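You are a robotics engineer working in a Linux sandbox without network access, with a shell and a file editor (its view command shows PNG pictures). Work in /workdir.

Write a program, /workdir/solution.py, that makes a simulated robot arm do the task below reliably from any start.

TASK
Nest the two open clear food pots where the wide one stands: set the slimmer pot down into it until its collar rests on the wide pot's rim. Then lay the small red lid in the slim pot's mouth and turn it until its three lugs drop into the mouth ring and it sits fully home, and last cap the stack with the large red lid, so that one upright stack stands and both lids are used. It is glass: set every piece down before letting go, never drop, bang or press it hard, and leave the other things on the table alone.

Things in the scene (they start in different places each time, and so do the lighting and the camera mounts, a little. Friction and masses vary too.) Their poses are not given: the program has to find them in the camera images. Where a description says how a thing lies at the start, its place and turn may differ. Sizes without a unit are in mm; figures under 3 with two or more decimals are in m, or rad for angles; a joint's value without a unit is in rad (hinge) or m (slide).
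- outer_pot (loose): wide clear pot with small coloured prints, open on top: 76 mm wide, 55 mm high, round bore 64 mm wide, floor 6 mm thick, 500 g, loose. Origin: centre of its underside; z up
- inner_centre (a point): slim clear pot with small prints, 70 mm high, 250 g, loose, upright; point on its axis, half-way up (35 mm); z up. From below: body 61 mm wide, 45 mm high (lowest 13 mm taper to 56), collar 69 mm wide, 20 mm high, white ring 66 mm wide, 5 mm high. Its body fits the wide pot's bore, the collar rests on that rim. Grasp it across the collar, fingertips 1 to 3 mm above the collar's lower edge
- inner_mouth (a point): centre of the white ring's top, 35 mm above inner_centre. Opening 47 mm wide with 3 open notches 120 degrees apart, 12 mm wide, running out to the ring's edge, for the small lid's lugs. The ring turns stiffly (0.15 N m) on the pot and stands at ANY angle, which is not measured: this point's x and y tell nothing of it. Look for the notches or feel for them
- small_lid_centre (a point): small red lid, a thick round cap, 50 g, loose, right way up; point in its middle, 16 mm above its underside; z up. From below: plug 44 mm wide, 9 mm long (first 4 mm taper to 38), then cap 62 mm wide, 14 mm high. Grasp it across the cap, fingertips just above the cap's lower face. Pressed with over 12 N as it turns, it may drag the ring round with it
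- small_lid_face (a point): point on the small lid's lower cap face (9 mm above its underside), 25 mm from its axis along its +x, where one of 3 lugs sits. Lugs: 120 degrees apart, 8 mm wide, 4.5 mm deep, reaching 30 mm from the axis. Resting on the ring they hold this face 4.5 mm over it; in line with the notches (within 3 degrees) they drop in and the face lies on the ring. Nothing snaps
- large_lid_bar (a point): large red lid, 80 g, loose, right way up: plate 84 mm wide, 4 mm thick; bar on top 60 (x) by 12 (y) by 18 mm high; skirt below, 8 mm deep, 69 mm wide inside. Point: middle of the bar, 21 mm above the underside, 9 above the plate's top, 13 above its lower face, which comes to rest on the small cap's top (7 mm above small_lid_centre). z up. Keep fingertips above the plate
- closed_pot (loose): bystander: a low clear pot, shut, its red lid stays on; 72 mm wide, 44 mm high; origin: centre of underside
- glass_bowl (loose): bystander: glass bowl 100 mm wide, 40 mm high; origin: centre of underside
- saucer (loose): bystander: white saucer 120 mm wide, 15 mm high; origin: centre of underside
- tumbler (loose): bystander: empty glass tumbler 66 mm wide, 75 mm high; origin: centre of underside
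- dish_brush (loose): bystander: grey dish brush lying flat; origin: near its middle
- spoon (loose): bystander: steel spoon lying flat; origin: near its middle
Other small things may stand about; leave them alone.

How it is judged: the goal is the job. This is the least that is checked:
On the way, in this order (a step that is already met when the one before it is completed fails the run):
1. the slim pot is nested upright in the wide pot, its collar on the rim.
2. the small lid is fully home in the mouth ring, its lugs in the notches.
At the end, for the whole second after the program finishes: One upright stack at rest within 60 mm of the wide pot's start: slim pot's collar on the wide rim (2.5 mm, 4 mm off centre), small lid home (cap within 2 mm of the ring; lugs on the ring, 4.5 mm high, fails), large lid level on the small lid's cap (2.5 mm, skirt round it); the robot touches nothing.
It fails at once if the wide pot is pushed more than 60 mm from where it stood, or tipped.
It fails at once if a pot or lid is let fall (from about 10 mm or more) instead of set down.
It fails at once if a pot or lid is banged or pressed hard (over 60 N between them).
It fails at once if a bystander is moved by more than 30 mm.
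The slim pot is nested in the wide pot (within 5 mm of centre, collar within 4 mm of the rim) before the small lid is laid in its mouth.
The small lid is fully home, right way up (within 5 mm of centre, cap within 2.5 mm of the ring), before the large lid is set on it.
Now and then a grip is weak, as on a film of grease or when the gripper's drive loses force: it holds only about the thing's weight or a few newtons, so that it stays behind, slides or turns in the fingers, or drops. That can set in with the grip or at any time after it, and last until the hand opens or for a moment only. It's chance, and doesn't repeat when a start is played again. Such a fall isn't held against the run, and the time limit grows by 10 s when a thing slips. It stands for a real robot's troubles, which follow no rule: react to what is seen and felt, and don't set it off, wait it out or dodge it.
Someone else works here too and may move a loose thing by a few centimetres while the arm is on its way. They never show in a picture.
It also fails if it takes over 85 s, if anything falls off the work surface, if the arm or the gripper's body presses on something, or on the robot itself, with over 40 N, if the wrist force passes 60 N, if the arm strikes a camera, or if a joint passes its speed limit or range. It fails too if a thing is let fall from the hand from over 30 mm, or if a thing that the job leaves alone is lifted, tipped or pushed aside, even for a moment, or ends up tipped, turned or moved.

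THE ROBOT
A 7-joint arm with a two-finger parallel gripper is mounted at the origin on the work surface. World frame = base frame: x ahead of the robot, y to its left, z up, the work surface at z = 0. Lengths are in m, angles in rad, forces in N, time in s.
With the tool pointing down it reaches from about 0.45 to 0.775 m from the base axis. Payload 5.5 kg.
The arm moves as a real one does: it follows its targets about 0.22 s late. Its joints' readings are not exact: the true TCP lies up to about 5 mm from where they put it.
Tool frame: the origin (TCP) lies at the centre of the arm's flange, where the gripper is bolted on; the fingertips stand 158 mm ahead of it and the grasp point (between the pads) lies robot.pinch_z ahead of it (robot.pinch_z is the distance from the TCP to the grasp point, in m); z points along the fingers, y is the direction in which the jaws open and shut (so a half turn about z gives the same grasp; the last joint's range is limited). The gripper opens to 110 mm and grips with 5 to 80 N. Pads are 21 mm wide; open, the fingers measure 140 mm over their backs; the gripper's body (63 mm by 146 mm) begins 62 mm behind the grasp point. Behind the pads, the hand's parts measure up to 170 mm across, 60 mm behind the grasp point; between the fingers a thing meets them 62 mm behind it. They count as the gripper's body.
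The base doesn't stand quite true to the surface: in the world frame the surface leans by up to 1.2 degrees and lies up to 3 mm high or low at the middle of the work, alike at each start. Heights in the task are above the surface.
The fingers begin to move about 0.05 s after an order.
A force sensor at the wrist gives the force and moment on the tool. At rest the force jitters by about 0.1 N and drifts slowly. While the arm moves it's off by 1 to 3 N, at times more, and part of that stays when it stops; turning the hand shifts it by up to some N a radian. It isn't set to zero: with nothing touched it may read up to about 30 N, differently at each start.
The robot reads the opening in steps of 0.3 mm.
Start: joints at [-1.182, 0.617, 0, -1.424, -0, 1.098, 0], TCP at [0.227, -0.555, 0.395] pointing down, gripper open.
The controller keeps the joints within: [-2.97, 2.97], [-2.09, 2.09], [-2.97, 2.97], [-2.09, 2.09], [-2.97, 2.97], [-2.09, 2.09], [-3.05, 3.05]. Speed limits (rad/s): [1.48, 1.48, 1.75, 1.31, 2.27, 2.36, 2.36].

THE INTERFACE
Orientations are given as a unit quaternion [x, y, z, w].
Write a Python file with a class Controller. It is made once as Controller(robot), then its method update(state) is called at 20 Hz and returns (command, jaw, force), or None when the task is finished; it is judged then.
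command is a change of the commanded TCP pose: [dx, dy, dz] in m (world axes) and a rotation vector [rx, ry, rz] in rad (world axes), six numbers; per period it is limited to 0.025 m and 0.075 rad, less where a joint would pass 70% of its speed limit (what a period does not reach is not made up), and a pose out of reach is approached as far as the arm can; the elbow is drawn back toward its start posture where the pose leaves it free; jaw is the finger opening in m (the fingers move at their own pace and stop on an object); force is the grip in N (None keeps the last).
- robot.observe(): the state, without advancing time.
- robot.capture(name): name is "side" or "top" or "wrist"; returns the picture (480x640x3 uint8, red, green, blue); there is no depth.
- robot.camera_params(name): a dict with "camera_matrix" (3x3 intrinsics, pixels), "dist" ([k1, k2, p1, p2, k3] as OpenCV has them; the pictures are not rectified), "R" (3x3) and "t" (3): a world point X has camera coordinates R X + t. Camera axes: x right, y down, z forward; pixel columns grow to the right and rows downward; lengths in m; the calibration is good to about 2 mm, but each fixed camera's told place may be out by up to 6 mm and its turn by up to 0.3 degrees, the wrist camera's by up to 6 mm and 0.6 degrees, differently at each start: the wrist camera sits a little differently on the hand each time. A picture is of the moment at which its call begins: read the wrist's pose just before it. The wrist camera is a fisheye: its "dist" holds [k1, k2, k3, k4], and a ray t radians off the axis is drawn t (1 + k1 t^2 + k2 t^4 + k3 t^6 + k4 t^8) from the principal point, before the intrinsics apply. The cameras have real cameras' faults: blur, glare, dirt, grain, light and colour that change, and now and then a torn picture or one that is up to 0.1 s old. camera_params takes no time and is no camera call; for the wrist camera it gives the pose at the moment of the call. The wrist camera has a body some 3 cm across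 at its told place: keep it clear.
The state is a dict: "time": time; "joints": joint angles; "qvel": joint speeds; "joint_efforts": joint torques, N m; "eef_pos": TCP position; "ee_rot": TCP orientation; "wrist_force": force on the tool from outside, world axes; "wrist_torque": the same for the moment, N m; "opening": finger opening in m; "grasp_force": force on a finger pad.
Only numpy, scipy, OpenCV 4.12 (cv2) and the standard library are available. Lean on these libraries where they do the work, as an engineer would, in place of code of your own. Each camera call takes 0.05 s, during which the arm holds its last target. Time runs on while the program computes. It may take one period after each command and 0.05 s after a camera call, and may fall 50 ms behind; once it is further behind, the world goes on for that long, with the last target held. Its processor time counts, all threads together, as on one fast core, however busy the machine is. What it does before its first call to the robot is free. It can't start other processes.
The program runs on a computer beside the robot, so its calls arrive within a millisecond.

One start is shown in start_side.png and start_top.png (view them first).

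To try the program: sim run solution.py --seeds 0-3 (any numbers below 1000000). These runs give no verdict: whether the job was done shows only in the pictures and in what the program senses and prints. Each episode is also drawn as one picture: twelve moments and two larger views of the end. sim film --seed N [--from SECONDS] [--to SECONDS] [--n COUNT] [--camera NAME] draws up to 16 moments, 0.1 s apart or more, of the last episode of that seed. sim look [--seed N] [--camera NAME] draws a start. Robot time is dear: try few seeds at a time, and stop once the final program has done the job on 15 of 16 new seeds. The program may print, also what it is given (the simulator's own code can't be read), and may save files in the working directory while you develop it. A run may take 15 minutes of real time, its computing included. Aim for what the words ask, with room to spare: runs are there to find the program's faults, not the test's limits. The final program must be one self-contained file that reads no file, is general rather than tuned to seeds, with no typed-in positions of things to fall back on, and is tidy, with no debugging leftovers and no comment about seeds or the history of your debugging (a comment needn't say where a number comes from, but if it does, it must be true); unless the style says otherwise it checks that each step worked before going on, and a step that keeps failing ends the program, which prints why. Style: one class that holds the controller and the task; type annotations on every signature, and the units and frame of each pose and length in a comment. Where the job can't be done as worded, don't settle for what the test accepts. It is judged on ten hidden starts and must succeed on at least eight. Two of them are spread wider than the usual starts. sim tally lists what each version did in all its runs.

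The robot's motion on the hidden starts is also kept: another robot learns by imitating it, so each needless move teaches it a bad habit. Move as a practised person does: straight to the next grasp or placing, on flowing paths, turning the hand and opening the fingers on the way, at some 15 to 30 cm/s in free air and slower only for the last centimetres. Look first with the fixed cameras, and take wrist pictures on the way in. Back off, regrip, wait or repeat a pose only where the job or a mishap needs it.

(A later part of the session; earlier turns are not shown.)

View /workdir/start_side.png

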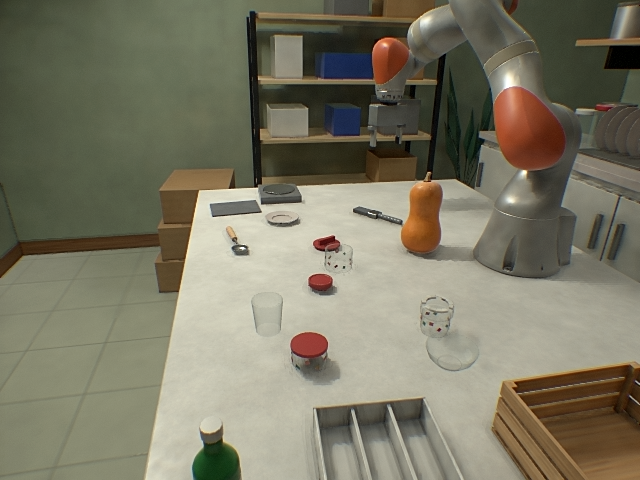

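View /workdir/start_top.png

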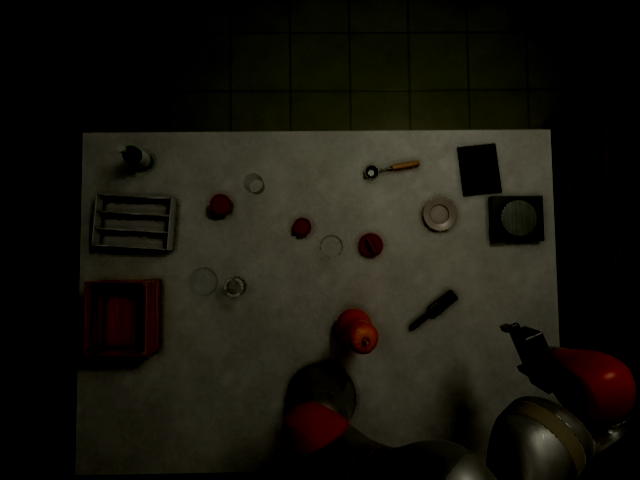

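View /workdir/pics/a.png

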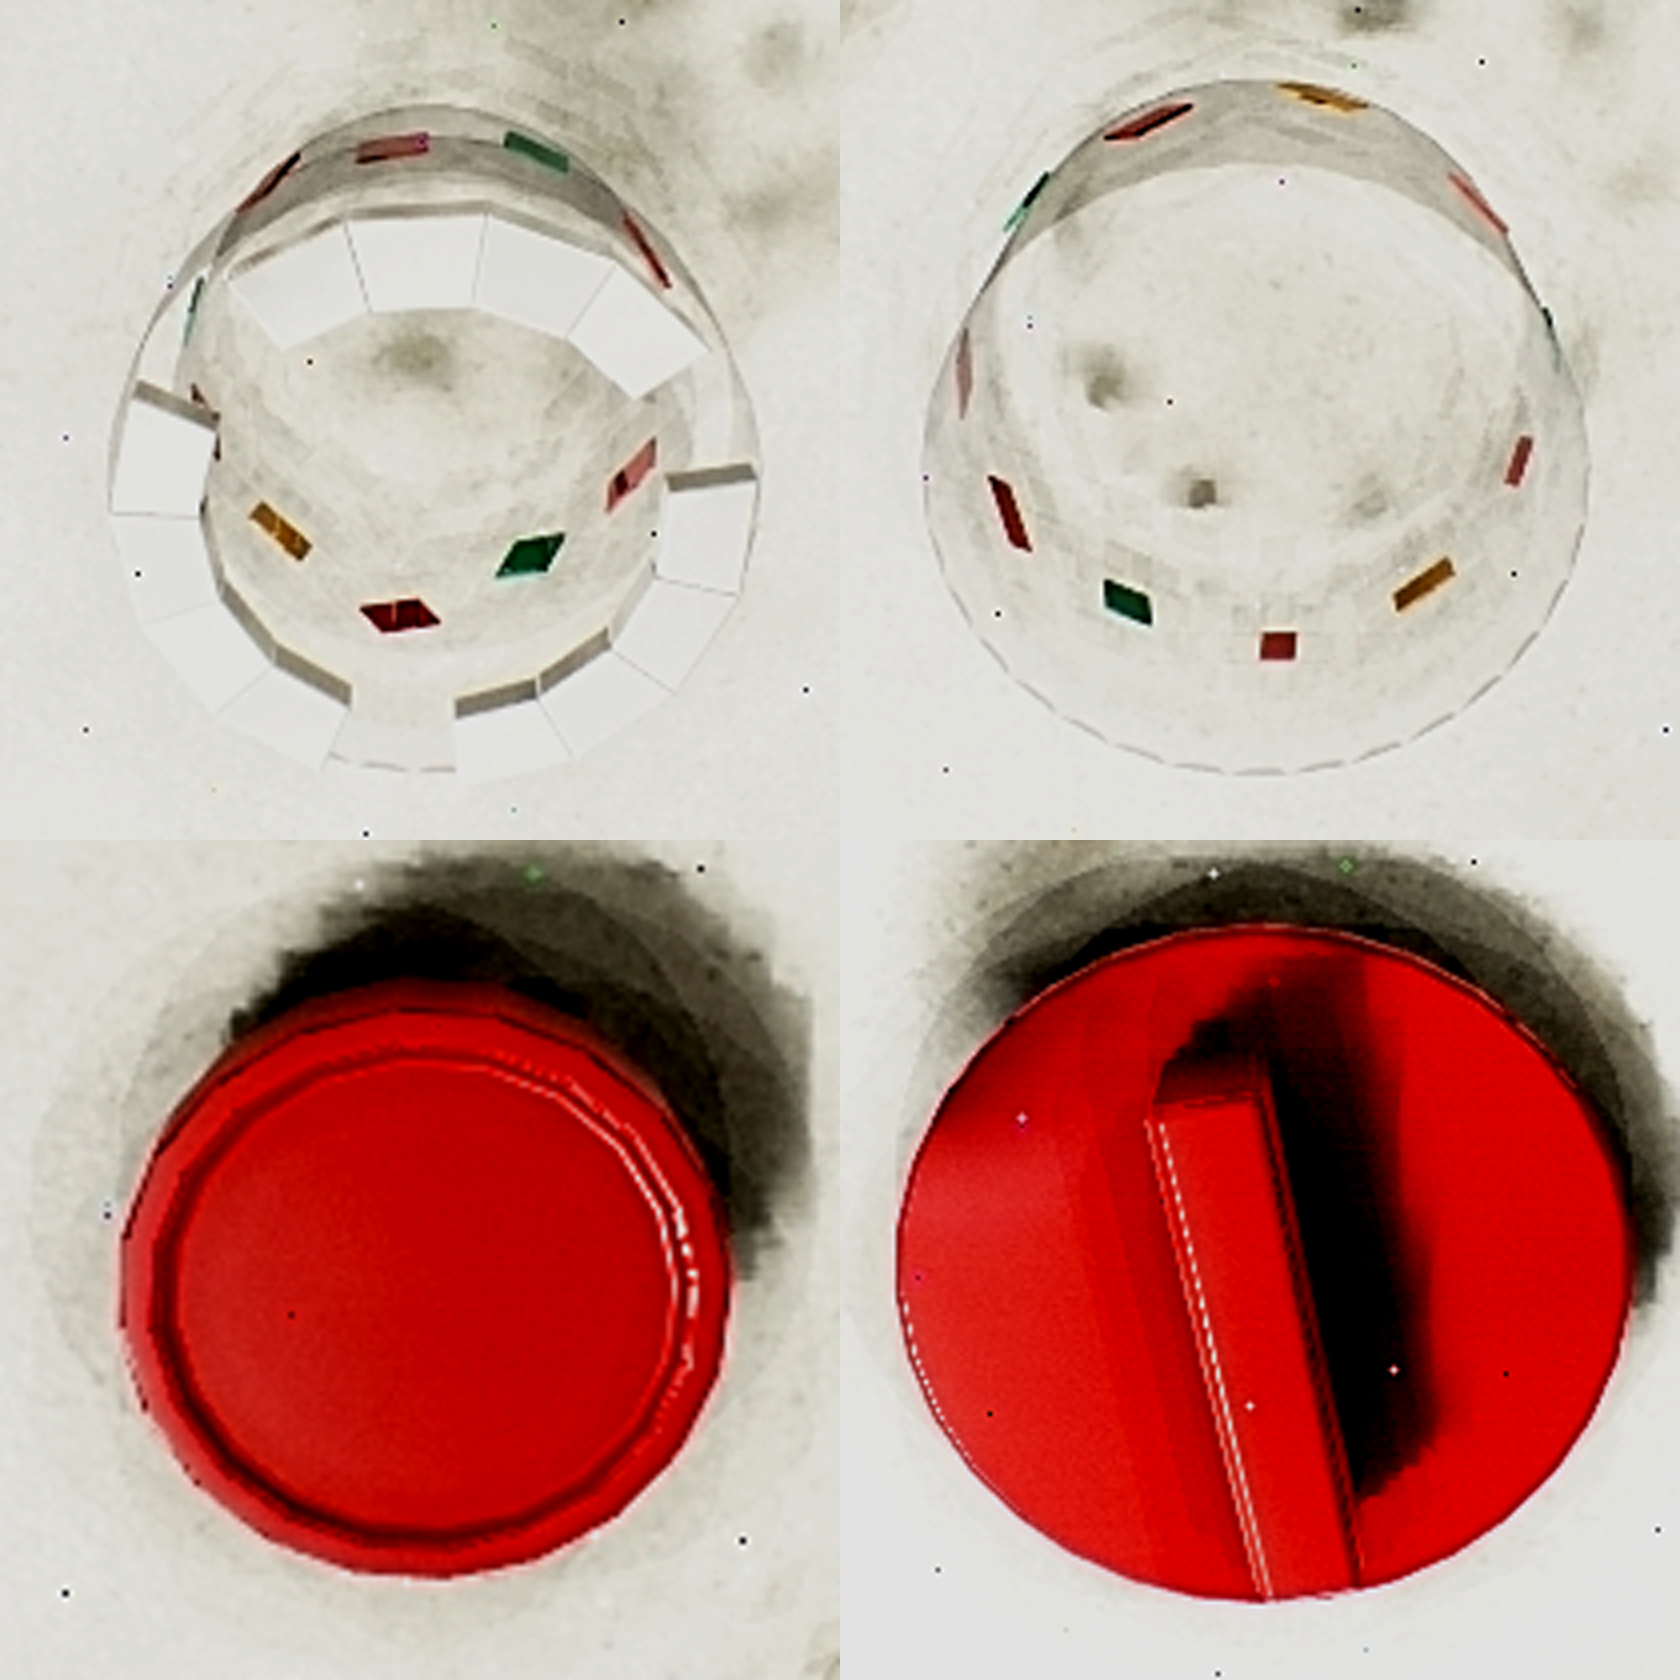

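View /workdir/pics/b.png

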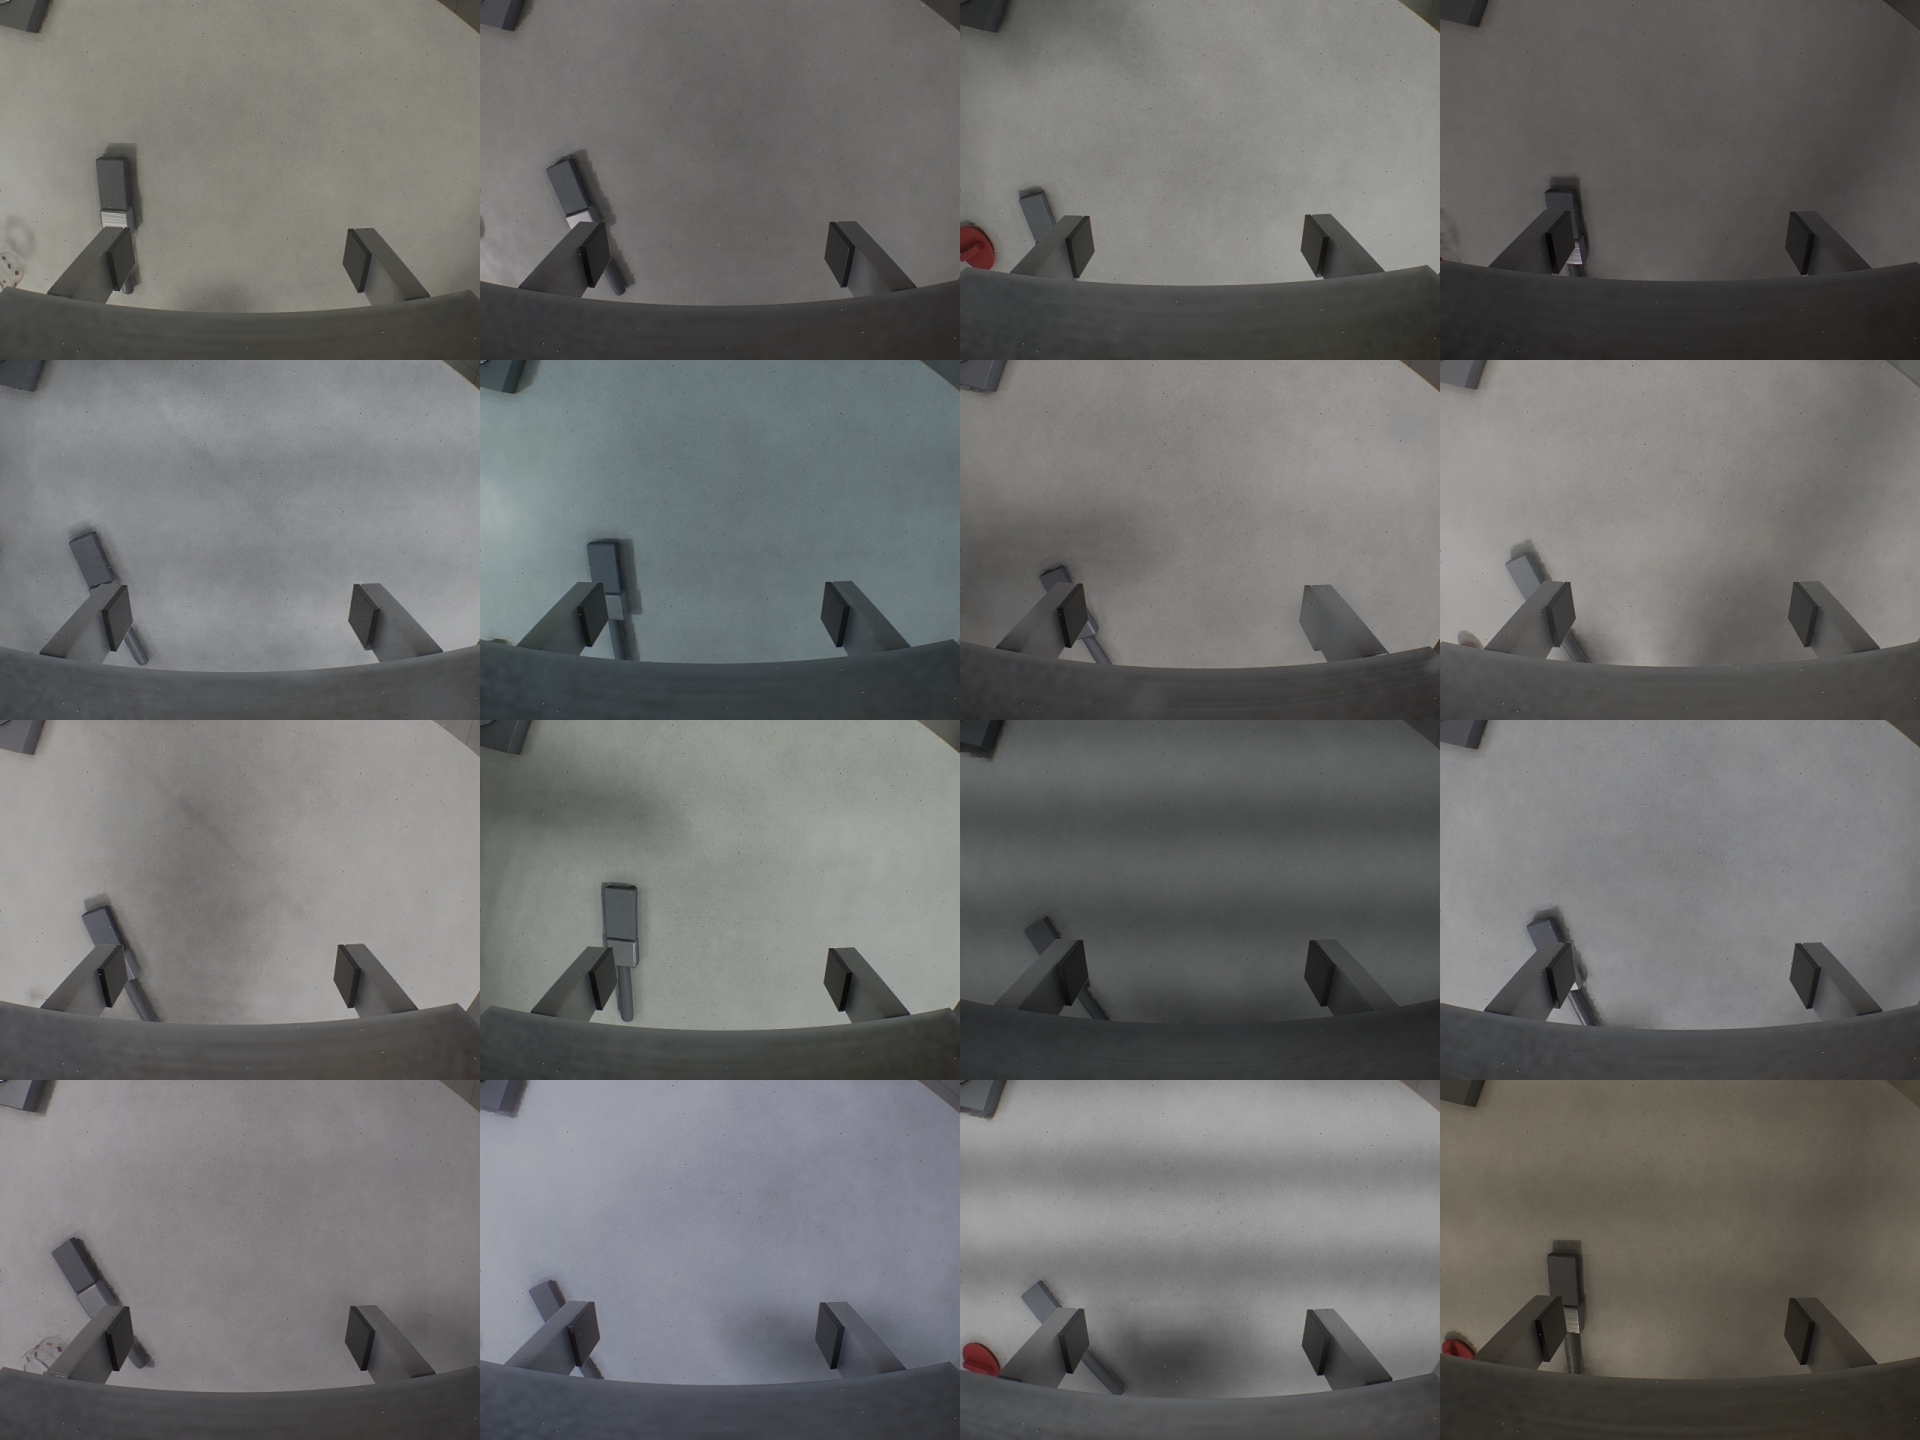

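```bash
cd /workdir; cat > dev/v2.py <<'E'
import pickle,cv2,numpy as np
log,ims=pickle.load(open('data/p1.pkl','rb'))
im=np.mean([ims[i][4] for i in (1,2,15,16)],0)
def z(im,x0,y0,w=160,h=130,k=6):
    c=im[y0:y0+h,x0:x0+w].astype(np.float32); c=np.clip(c*1.4,0,255).astype(np.uint8)
    c=cv2.resize(c,None,fx=k,fy=k,interpolation=cv2.INTER_CUBIC)
    for x in range(0,w,10):
        cv2.line(c,(x*k+k//2,0),(x*k+k//2,10),(255,0,0)); cv2.putText(c,str(x0+x),(x*k,22),0,.4,(255,0,0))
    for y in range(0,h,10):
        cv2.line(c,(0,y*k+k//2),(10,y*k+k//2),(255,0,0)); cv2.putText(c,str(y0+y),(12,y*k+6),0,.4,(255,0,0))
    return c
a=np.hstack([z(im,40,290),z(im,440,290)])
b=cv2.resize(ims[18][4][240:],None,fx=3,fy=3)
cv2.imwrite('pics/a.png',np.vstack([a,b])[...,::-1])
print(ims[18][2]['opening'])
E
python3 dev/v2.py; for s in $(seq 18 49); do for c in wrist; do f=$(sim look --seed $s --camera $c | sed 's/picture: //'); mv $f looks/${c}_$s.png; done; done
```

View /workdir/pics/a.png

```text
0.000317
```

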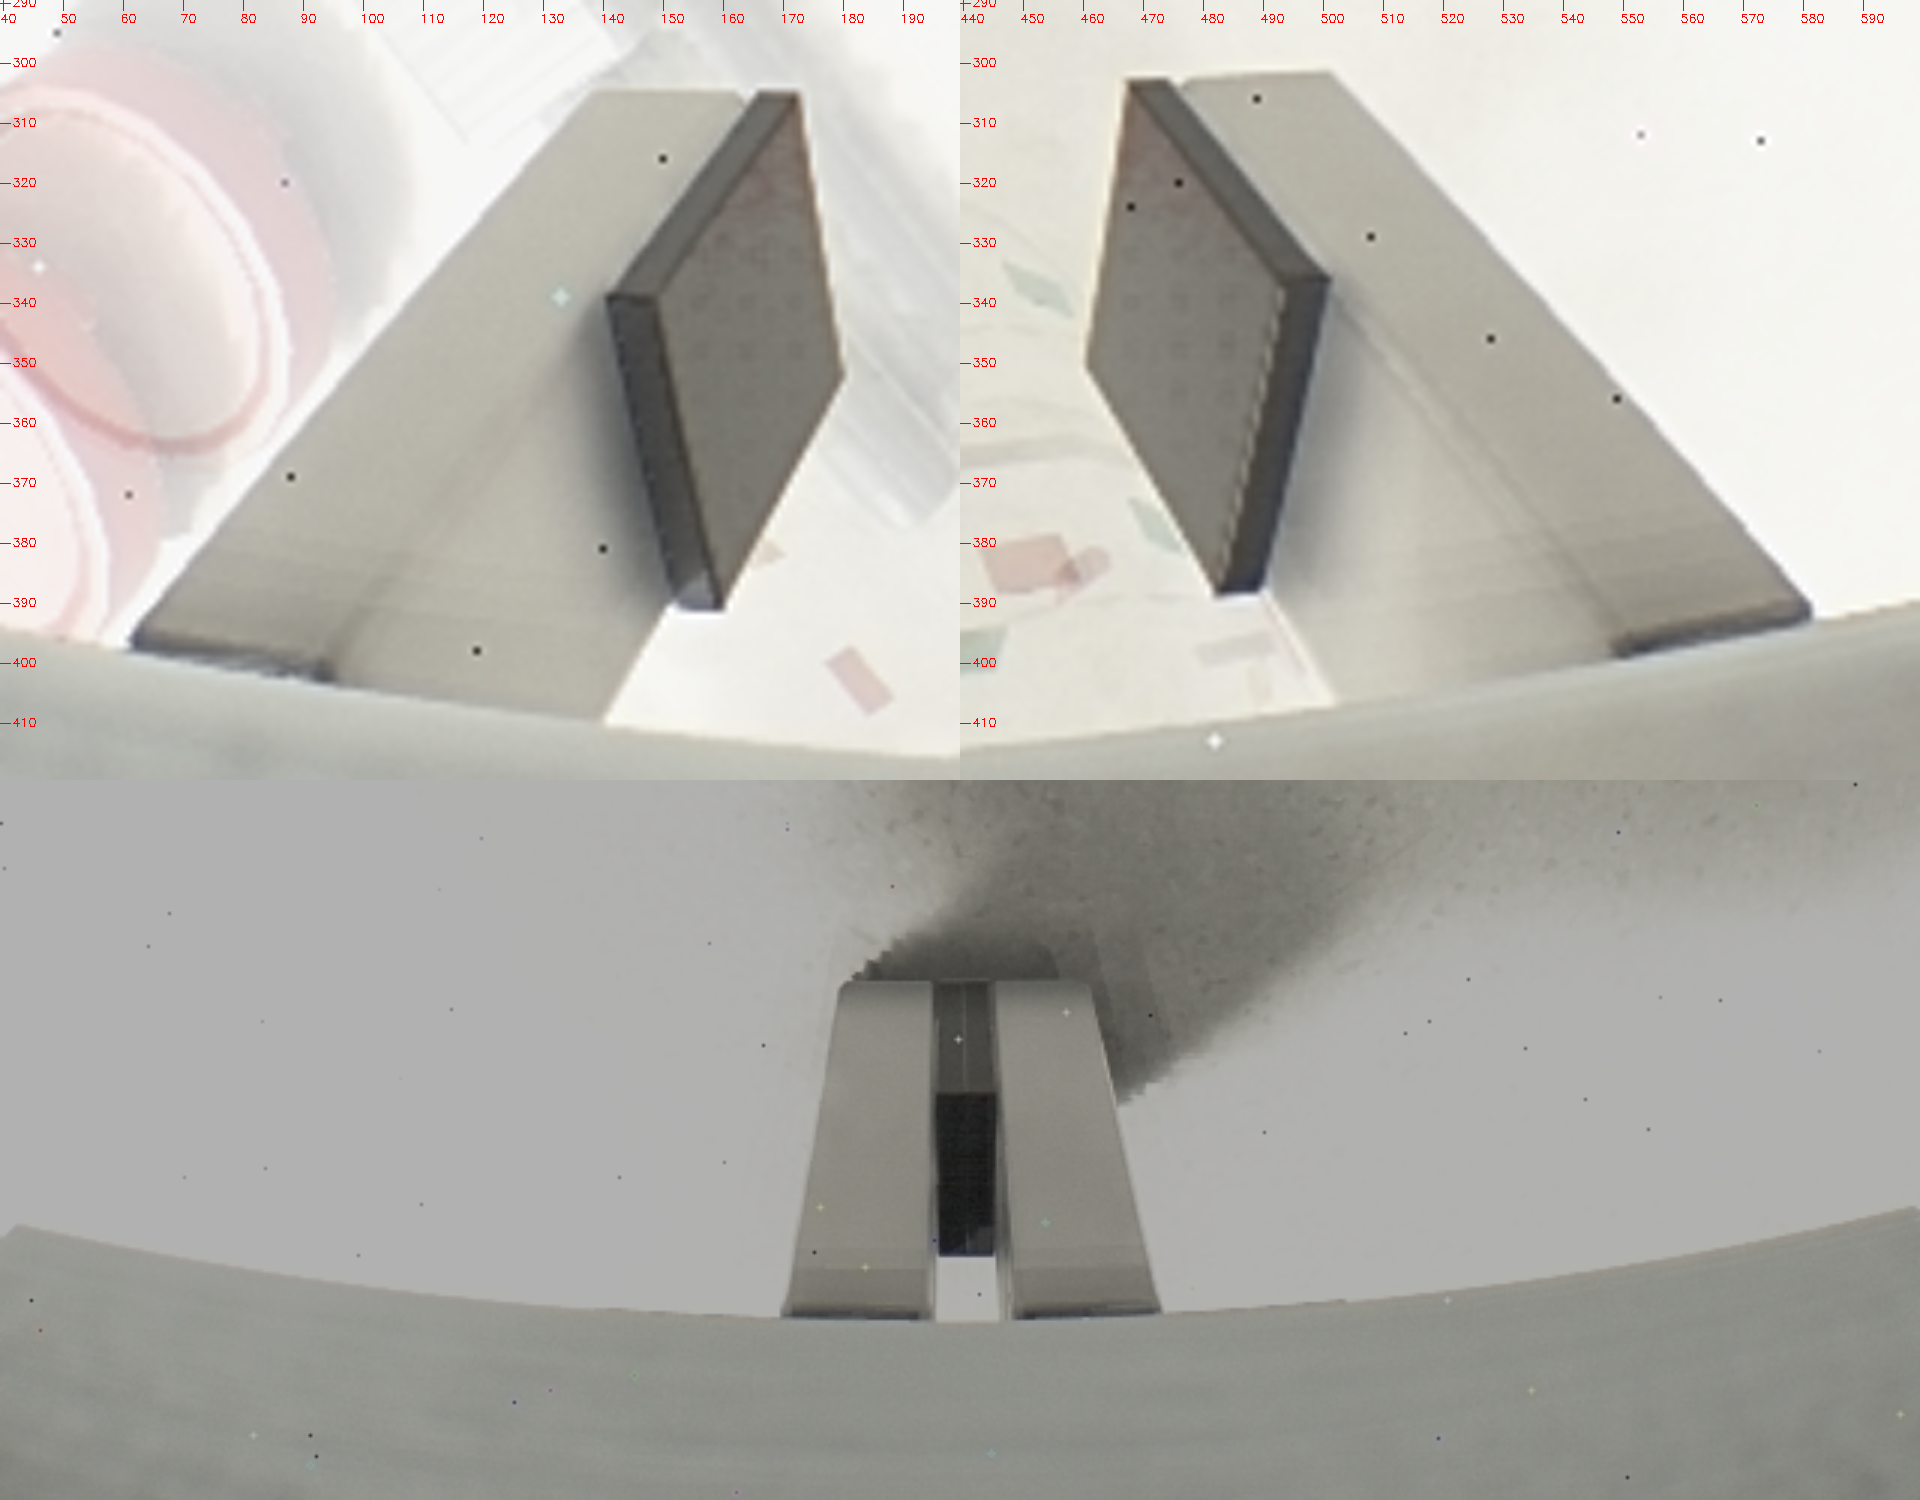

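```bash
cd /workdir; cat > dev/hand.py <<'E'
import pickle,cv2,glob,numpy as np
from scipy.spatial.transform import Rotation as Rot
from scipy.optimize import least_squares
from scipy.ndimage import map_coordinates
np.set_printoptions(precision=4,suppress=True,linewidth=200)
log,ims=pickle.load(open('data/p1.pkl','rb'))
_,_,st,p,_=ims[0]
Rt=Rot.from_quat(st['ee_rot']).as_matrix()
R0=p['R']@Rt; c0=Rt.T@(-p['R'].T@p['t']-st['eef_pos']); K=p['camera_matrix']; k1=p['dist'][0]
def proj(X,e):
    R=Rot.from_rotvec(e[3:]).as_matrix()@R0
    Y=(X-c0-e[:3])@R.T; r=np.hypot(Y[:,0],Y[:,1]); t=np.arctan2(r,Y[:,2]); s=t*(1+k1*t*t)/r
    return np.c_[K[0,0]*Y[:,0]*s+K[0,2],K[1,1]*Y[:,1]*s+K[1,2]]
def model(m,h=0.055):
    z0,th,yb,xf,zb,xb,xp,zt=m[:8]
    A=[];B=[];I=[]
    def seg(a,b,inside,n,lo=.12,hi=.88):
        a=np.array(a);b=np.array(b)
        for u in np.linspace(lo,hi,n): A.append(a+(b-a)*u);B.append((b-a)/np.linalg.norm(b-a));I.append(inside)
    for s in (1,-1):
        seg([-xp,s*h,zt],[xp,s*h,zt],[0,0,-1],12)
        seg([xp,s*h,zt],[xp,s*h,z0],[-1,0,0],12)
        seg([-xf,s*(h+yb),.156],[-xf,s*(h+yb),.11],[0,-s,0],16)
        seg([-xf,s*(h+th),m[8]],[-xf,s*(h+yb),m[8]],[0,0,-1],6,.2,.8)
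        seg([-xp,s*(h+th),zt],[-xp,s*(h+th),z0],[0,-s,0],10)
        seg([-xp,s*(h+th),z0],[xp,s*(h+th),z0],[0,0,1],10)
    seg([xb,-.02,zb],[xb,.02,zb],[1,0,0],20,0,1)
    for s in (1,-1): seg([xb,s*.044,zb],[xb,s*.05,zb],[1,0,0],0,0,1)
    return np.array(A),np.array(B),np.array(I,float)
def normals(M,e):
    A,B,I=M; u=proj(A,e); t=proj(A+1e-4*B,e)-u; t/=np.linalg.norm(t,axis=1)[:,None]; n=np.c_[-t[:,1],t[:,0]]
    n*=-np.sign(((proj(A+1e-4*I,e)-u)*n).sum(1))[:,None]
    return u,n
def search(g,u,n,w):
    s=np.arange(-w,w+.01,.25); P=u[:,None]+s[None,:,None]*n[:,None]
    f=lambda d:map_coordinates(g,[(P+d*n[:,None])[...,1],(P+d*n[:,None])[...,0]],order=1,mode='nearest')
    d=f(.7)-f(-.7); i=d.argmax(1); top=d.max(1)
    wgt=np.clip(d-.6*top[:,None],0,None)*(abs(s[None]-s[i][:,None])<2)
    off=(wgt*s).sum(1)/(wgt.sum(1)+1e-9)
    return u+off[:,None]*n,top
m=np.array([.132,.0025,.0125,.0105,.066,-.0315,.0105,.158,.158])
if __name__=='__main__':
  print(R0,c0)
  imgs=[ims[0][4]]+[cv2.imread(f'looks/wrist_{s}.png')[...,::-1] for s in range(2,50)]
  G=[cv2.GaussianBlur(cv2.medianBlur(cv2.cvtColor(np.ascontiguousarray(i),cv2.COLOR_RGB2GRAY),3).astype(np.float32),(0,0),.7) for i in imgs]
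  print(proj(np.array([[-.0105,.055,.158],[-.0105,-.055,.158],[.0105,.055,.158],[.0105,.055,.132],[-.0315,0,.066],[-.0315,0,.083],[-.0315,.073,.066]]),np.zeros(6)))
  E=[]
  M=model(m)
  grid=np.array([[x,y,z,0,0,0] for x in np.arange(-9,9.1,.75) for y in np.arange(-9,9.1,.75) for z in np.arange(-7.5,7.6,1.5)])*1e-3
  UN=[normals(M,e) for e in grid]; U=np.array([a for a,b in UN])[:,:-20].round().astype(int); N=UN[len(UN)//2][1][:-20]
  for g in G:
    gb=cv2.GaussianBlur(np.log(g+10),(0,0),1.5); gx=cv2.Sobel(gb,-1,1,0);gy=cv2.Sobel(gb,-1,0,1)
    sc=np.clip(gx[U[...,1],U[...,0]]*N[:,0]+gy[U[...,1],U[...,0]]*N[:,1],-.3,.5).sum(1)
    E.append(grid[sc.argmax()])
  E=np.array(E); sig=np.array([.003]*3+[.004]*3)
  for it,w in enumerate([5,4,3,2,2]):
    M=model(m); T=[]
    for g,e in zip(G,E):
        u,n=normals(M,e); q,top=search(g,u,n,w)
        q2,top2=search(g,u[-20:],n[-20:],40 if it<2 else 3); q[-20:]=q2; top[-20:]=top2
        T.append((q,n,np.clip(top/5,0,1)))
    def res(x):
        mm=x[:9]; A=model(mm)[0]; r=[(mm[6]-.0105)/2e-4,(mm[7]-.158)/1e-4,(mm[5]+.0315)/2e-3]
        for (q,n,wt),e in zip(T,x[9:].reshape(-1,6)):
            d=((proj(A,e)-q)*n).sum(1)*wt/.5
            r=np.r_[r,np.sign(d)*np.sqrt(2*(np.sqrt(1+d*d)-1)),e/sig]
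        return r
    s=least_squares(res,np.r_[m,E.ravel()],x_scale=1e-3,max_nfev=8); m=s.x[:9];E=s.x[9:].reshape(-1,6)
    print(m*1e3,s.cost/len(G),E.mean(0)*1e3,E.std(0)*1e3)
  print(E*1e3)
  A=model(m)[0]
  print(np.median([((proj(A,e)-q)*n).sum(1) for (q,n,wt),e in zip(T,E)],0).round(2))
  pickle.dump((m,E),open('data/hand.pkl','wb'))
  out=[]
  for i in range(4):
    im=cv2.resize(imgs[i][260:440],None,fx=3,fy=3)
    for u in proj(A,E[i]): cv2.circle(im,(int(u[0]*3+1.5),int((u[1]-260)*3+1.5)),1,(255,0,0),-1)
    out.append(im)
  cv2.imwrite('pics/a.png',np.vstack(out[:3])[...,::-1])
E
time python3 dev/hand.py
```

View /workdir/pics/a.png

```text
[[ 0.0004 -1.      0.0006]
 [ 0.9595  0.0002 -0.2816]
 [ 0.2816  0.0007  0.9595]] [-0.0723 -0.0014  0.0199]
[[169.9001 293.6584]
 [462.7554 293.8382]
 [177.2503 341.8776]
 [155.7512 378.5853]
 [309.8152 423.011 ]
 [311.7617 360.2192]
 [-54.3456 370.8816]]
[131.8216   3.1073  14.0304  10.9055  79.2614 -25.688   10.1928 157.9458 157.3241] 96.53988154726851 [ 0.1025 -0.2088  1.249  -0.157  -1.4562  0.2814] [2.7262 2.1635 2.4877 5.2801 3.3197 4.2322]
[131.9739   3.194   14.3153  10.702   80.5649 -24.5637  10.1409 157.9317 157.8746] 81.57585188418153 [ 0.0643 -0.255   1.2272 -0.2592 -1.1554  0.3201] [2.8136 2.1852 2.5332 4.421  3.3115 4.2508]
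[131.9651   3.1823  14.2388  10.761   80.544  -24.5746  10.146  157.9337 157.7241] 19.135873973585326 [ 0.0707 -0.2299  1.2373 -0.2508 -1.3506  0.2415] [2.8105 2.1775 2.5308 4.4355 3.2028 4.2494]
[131.9958   3.1932  14.2442  10.7593  80.5251 -24.5939  10.1404 157.9326 157.7303] 14.211060904909315 [ 0.0769 -0.243   1.2384 -0.3475 -1.3039  0.1585] [2.8105 2.178  2.5308 4.4272 3.192  4.2656]
[131.999    3.1942  14.2368  10.7667  80.5111 -24.6078  10.1398 157.9327 157.714 ] 14.18275038362959 [ 0.0745 -0.2422  1.2407 -0.3321 -1.3126  0.1527] [2.8097 2.1783 2.5304 4.4317 3.1918 4.2725]
[[-2.6228  2.3664  2.5437 -3.332  -5.9831 -6.7729]
 [-4.1728  0.7535  0.1366 -0.2505  1.0376  5.4434]
 [ 0.9922  0.7478  3.2052 -3.1968 -5.1567 -2.0543]
 [ 1.6676  0.0797 -4.0141 -3.1446 -1.9785 -5.698 ]
 [ 4.4146  1.6848 -1.6884 -0.5005 -1.409   3.9832]
 [ 0.5492  2.2785  4.9937 -3.7726 -4.461  -2.6498]
 [ 0.7733 -2.0241  1.8209 -5.9809  0.562  -5.2249]
 [-1.0385 -2.1048  1.9718 -1.7609  0.8061  6.348 ]
 [-0.4343  2.0519  2.9152  5.6323  1.5787  0.0093]
 [-3.1911 -2.9744 -2.0363 -1.0179 -6.7603 -3.2693]
 [-4.2827  1.202  -1.2401 -2.3944  3.3486  3.1388]
 [ 2.4494  0.0957  4.5192 -1.8164 -4.6923  0.672 ]
 [-0.4123  2.9066  3.8989  4.2369  0.6484  2.8029]
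 [-2.5127  1.7761  2.0392  1.1903 -3.743  -1.5083]
 [ 2.3339 -5.1832  3.962  -9.3575 -2.6401 -0.7612]
 [-2.5    -0.8934  3.8762 -2.9807 -0.6552  3.3335]
 [ 3.8275 -1.0851  4.6743 -0.3583  1.3037  6.8189]
 [-3.0439  1.3781  4.9808 -0.7042 -2.9414  5.3544]
 [-2.0399 -2.6069  1.3412  5.9388 -2.3377  6.8866]
 [ 1.3044  0.6248  2.7557 -6.7063 -3.9972 -2.5495]
 [ 2.0591 -0.4367  2.3815  0.4289  3.2585 -0.1659]
 [-2.4949  0.4432 -0.7811  4.0051  0.3339 -4.2362]
 [-0.3785  0.2818  5.3557 -5.9596  1.9422  2.7293]
 [ 4.4485 -4.0749 -0.979   2.1253 -5.0784 -4.6373]
 [-2.7881 -3.3104  1.7095  3.2635 -4.9974 -5.4007]
 [-3.6811 -0.346   2.1819 -5.5592 -5.6332  4.7969]
 [ 0.0168  2.7537 -1.037   3.0986  4.3957 -0.7167]
 [ 1.8052 -2.9439 -0.8713  7.8449  1.434   0.2577]
 [-3.1046  0.6869  3.818   0.8194 -3.6114 -7.8719]
 [-3.9962  0.4187 -0.9493  6.4738 -3.971  -3.3028]
 [ 3.4733  3.9174  1.264  -1.7347  3.7455  8.2077]
 [ 0.8858  0.2016  3.3738 -0.9456 -5.5906  6.959 ]
 [ 5.3329  1.0629  0.0847  2.1263 -5.4474  6.8594]
 [-3.3775 -2.9872  1.6788 -0.0818  3.2257 -0.2216]
 [-3.3744  1.7116 -3.1516 -1.6492 -5.5527 -5.2117]
 [-0.2171  2.2605 -1.4847  7.1632 -1.604  -2.6489]
 [-2.2813 -1.7547 -2.4328  5.9703  1.3186  1.6802]
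 [-2.3787  1.5538  2.4873 -1.8897 -2.8478  3.9286]
 [ 2.8994  2.326   0.5704 -3.6708  0.0717 -3.3159]
 [-0.3028 -3.5003 -3.9343 -3.9687 -4.7546 -3.5996]
 [ 4.4602 -0.8818  4.7201 -8.1435  4.544   1.0454]
 [-0.8817 -2.7164  1.6047  3.5018 -0.2412 -4.7617]
 [ 3.9402  0.094   2.2156  3.9088 -0.9619  5.2686]
 [ 0.8237 -4.1314  4.2207 -9.3329  1.0389 -0.0431]
 [-2.7371 -0.8188 -0.8041 -1.0887  2.6619  2.085 ]
 [ 3.1366 -0.2327  1.6074  6.1772 -3.4538 -5.5542]
 [ 2.7229 -1.2765 -3.2951 -2.6786  2.6489  2.7592]
 [ 4.2813 -3.6235 -0.694   7.7095 -0.4013  1.7305]
 [ 3.2995  2.3791  1.2766 -3.9115 -3.32   -3.442 ]]
[-0.01  0.04  0.01  0.    0.   -0.01  0.03 -0.01  0.03  0.01  0.02  0.02  0.12  0.06  0.13  0.09  0.11  0.12  0.08  0.05  0.01 -0.01 -0.02 -0.04  0.17  0.16  0.1   0.1   0.08  0.02  0.03  0.03  0.03
  0.02  0.02  0.02  0.02  0.01  0.01  0.01  0.1  -0.   -0.   -0.   -0.   -0.    0.02  0.07  0.01  0.05  0.03  0.02  0.04  0.02  0.    0.02  0.04  0.04  0.04  0.04  0.03  0.01  0.02  0.04  0.08  0.09
 -0.03 -0.02 -0.04 -0.01 -0.03 -0.01 -0.02 -0.02 -0.03 -0.02 -0.   -0.01 -0.07 -0.09 -0.07 -0.08 -0.08 -0.1  -0.09 -0.11 -0.09 -0.12 -0.12 -0.13 -0.03 -0.06 -0.03 -0.02 -0.05 -0.04 -0.07 -0.04 -0.02
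 -0.05 -0.02 -0.05 -0.04 -0.02 -0.03 -0.05 -0.02 -0.01  0.    0.03  0.03  0.01 -0.03 -0.02 -0.02 -0.01  0.   -0.02 -0.02 -0.01 -0.01 -0.12 -0.07 -0.04 -0.01 -0.01 -0.01 -0.01 -0.04 -0.04  0.05  0.02
  0.03  0.04  0.03  0.06  0.04 -0.   -0.01 -0.02 -0.02 -0.01 -0.   -0.03  0.   -0.05  0.01 -0.05 -0.01  0.01  0.02 -0.01]

real	0m33.845s
user	0m58.336s
sys	0m0.388s
```

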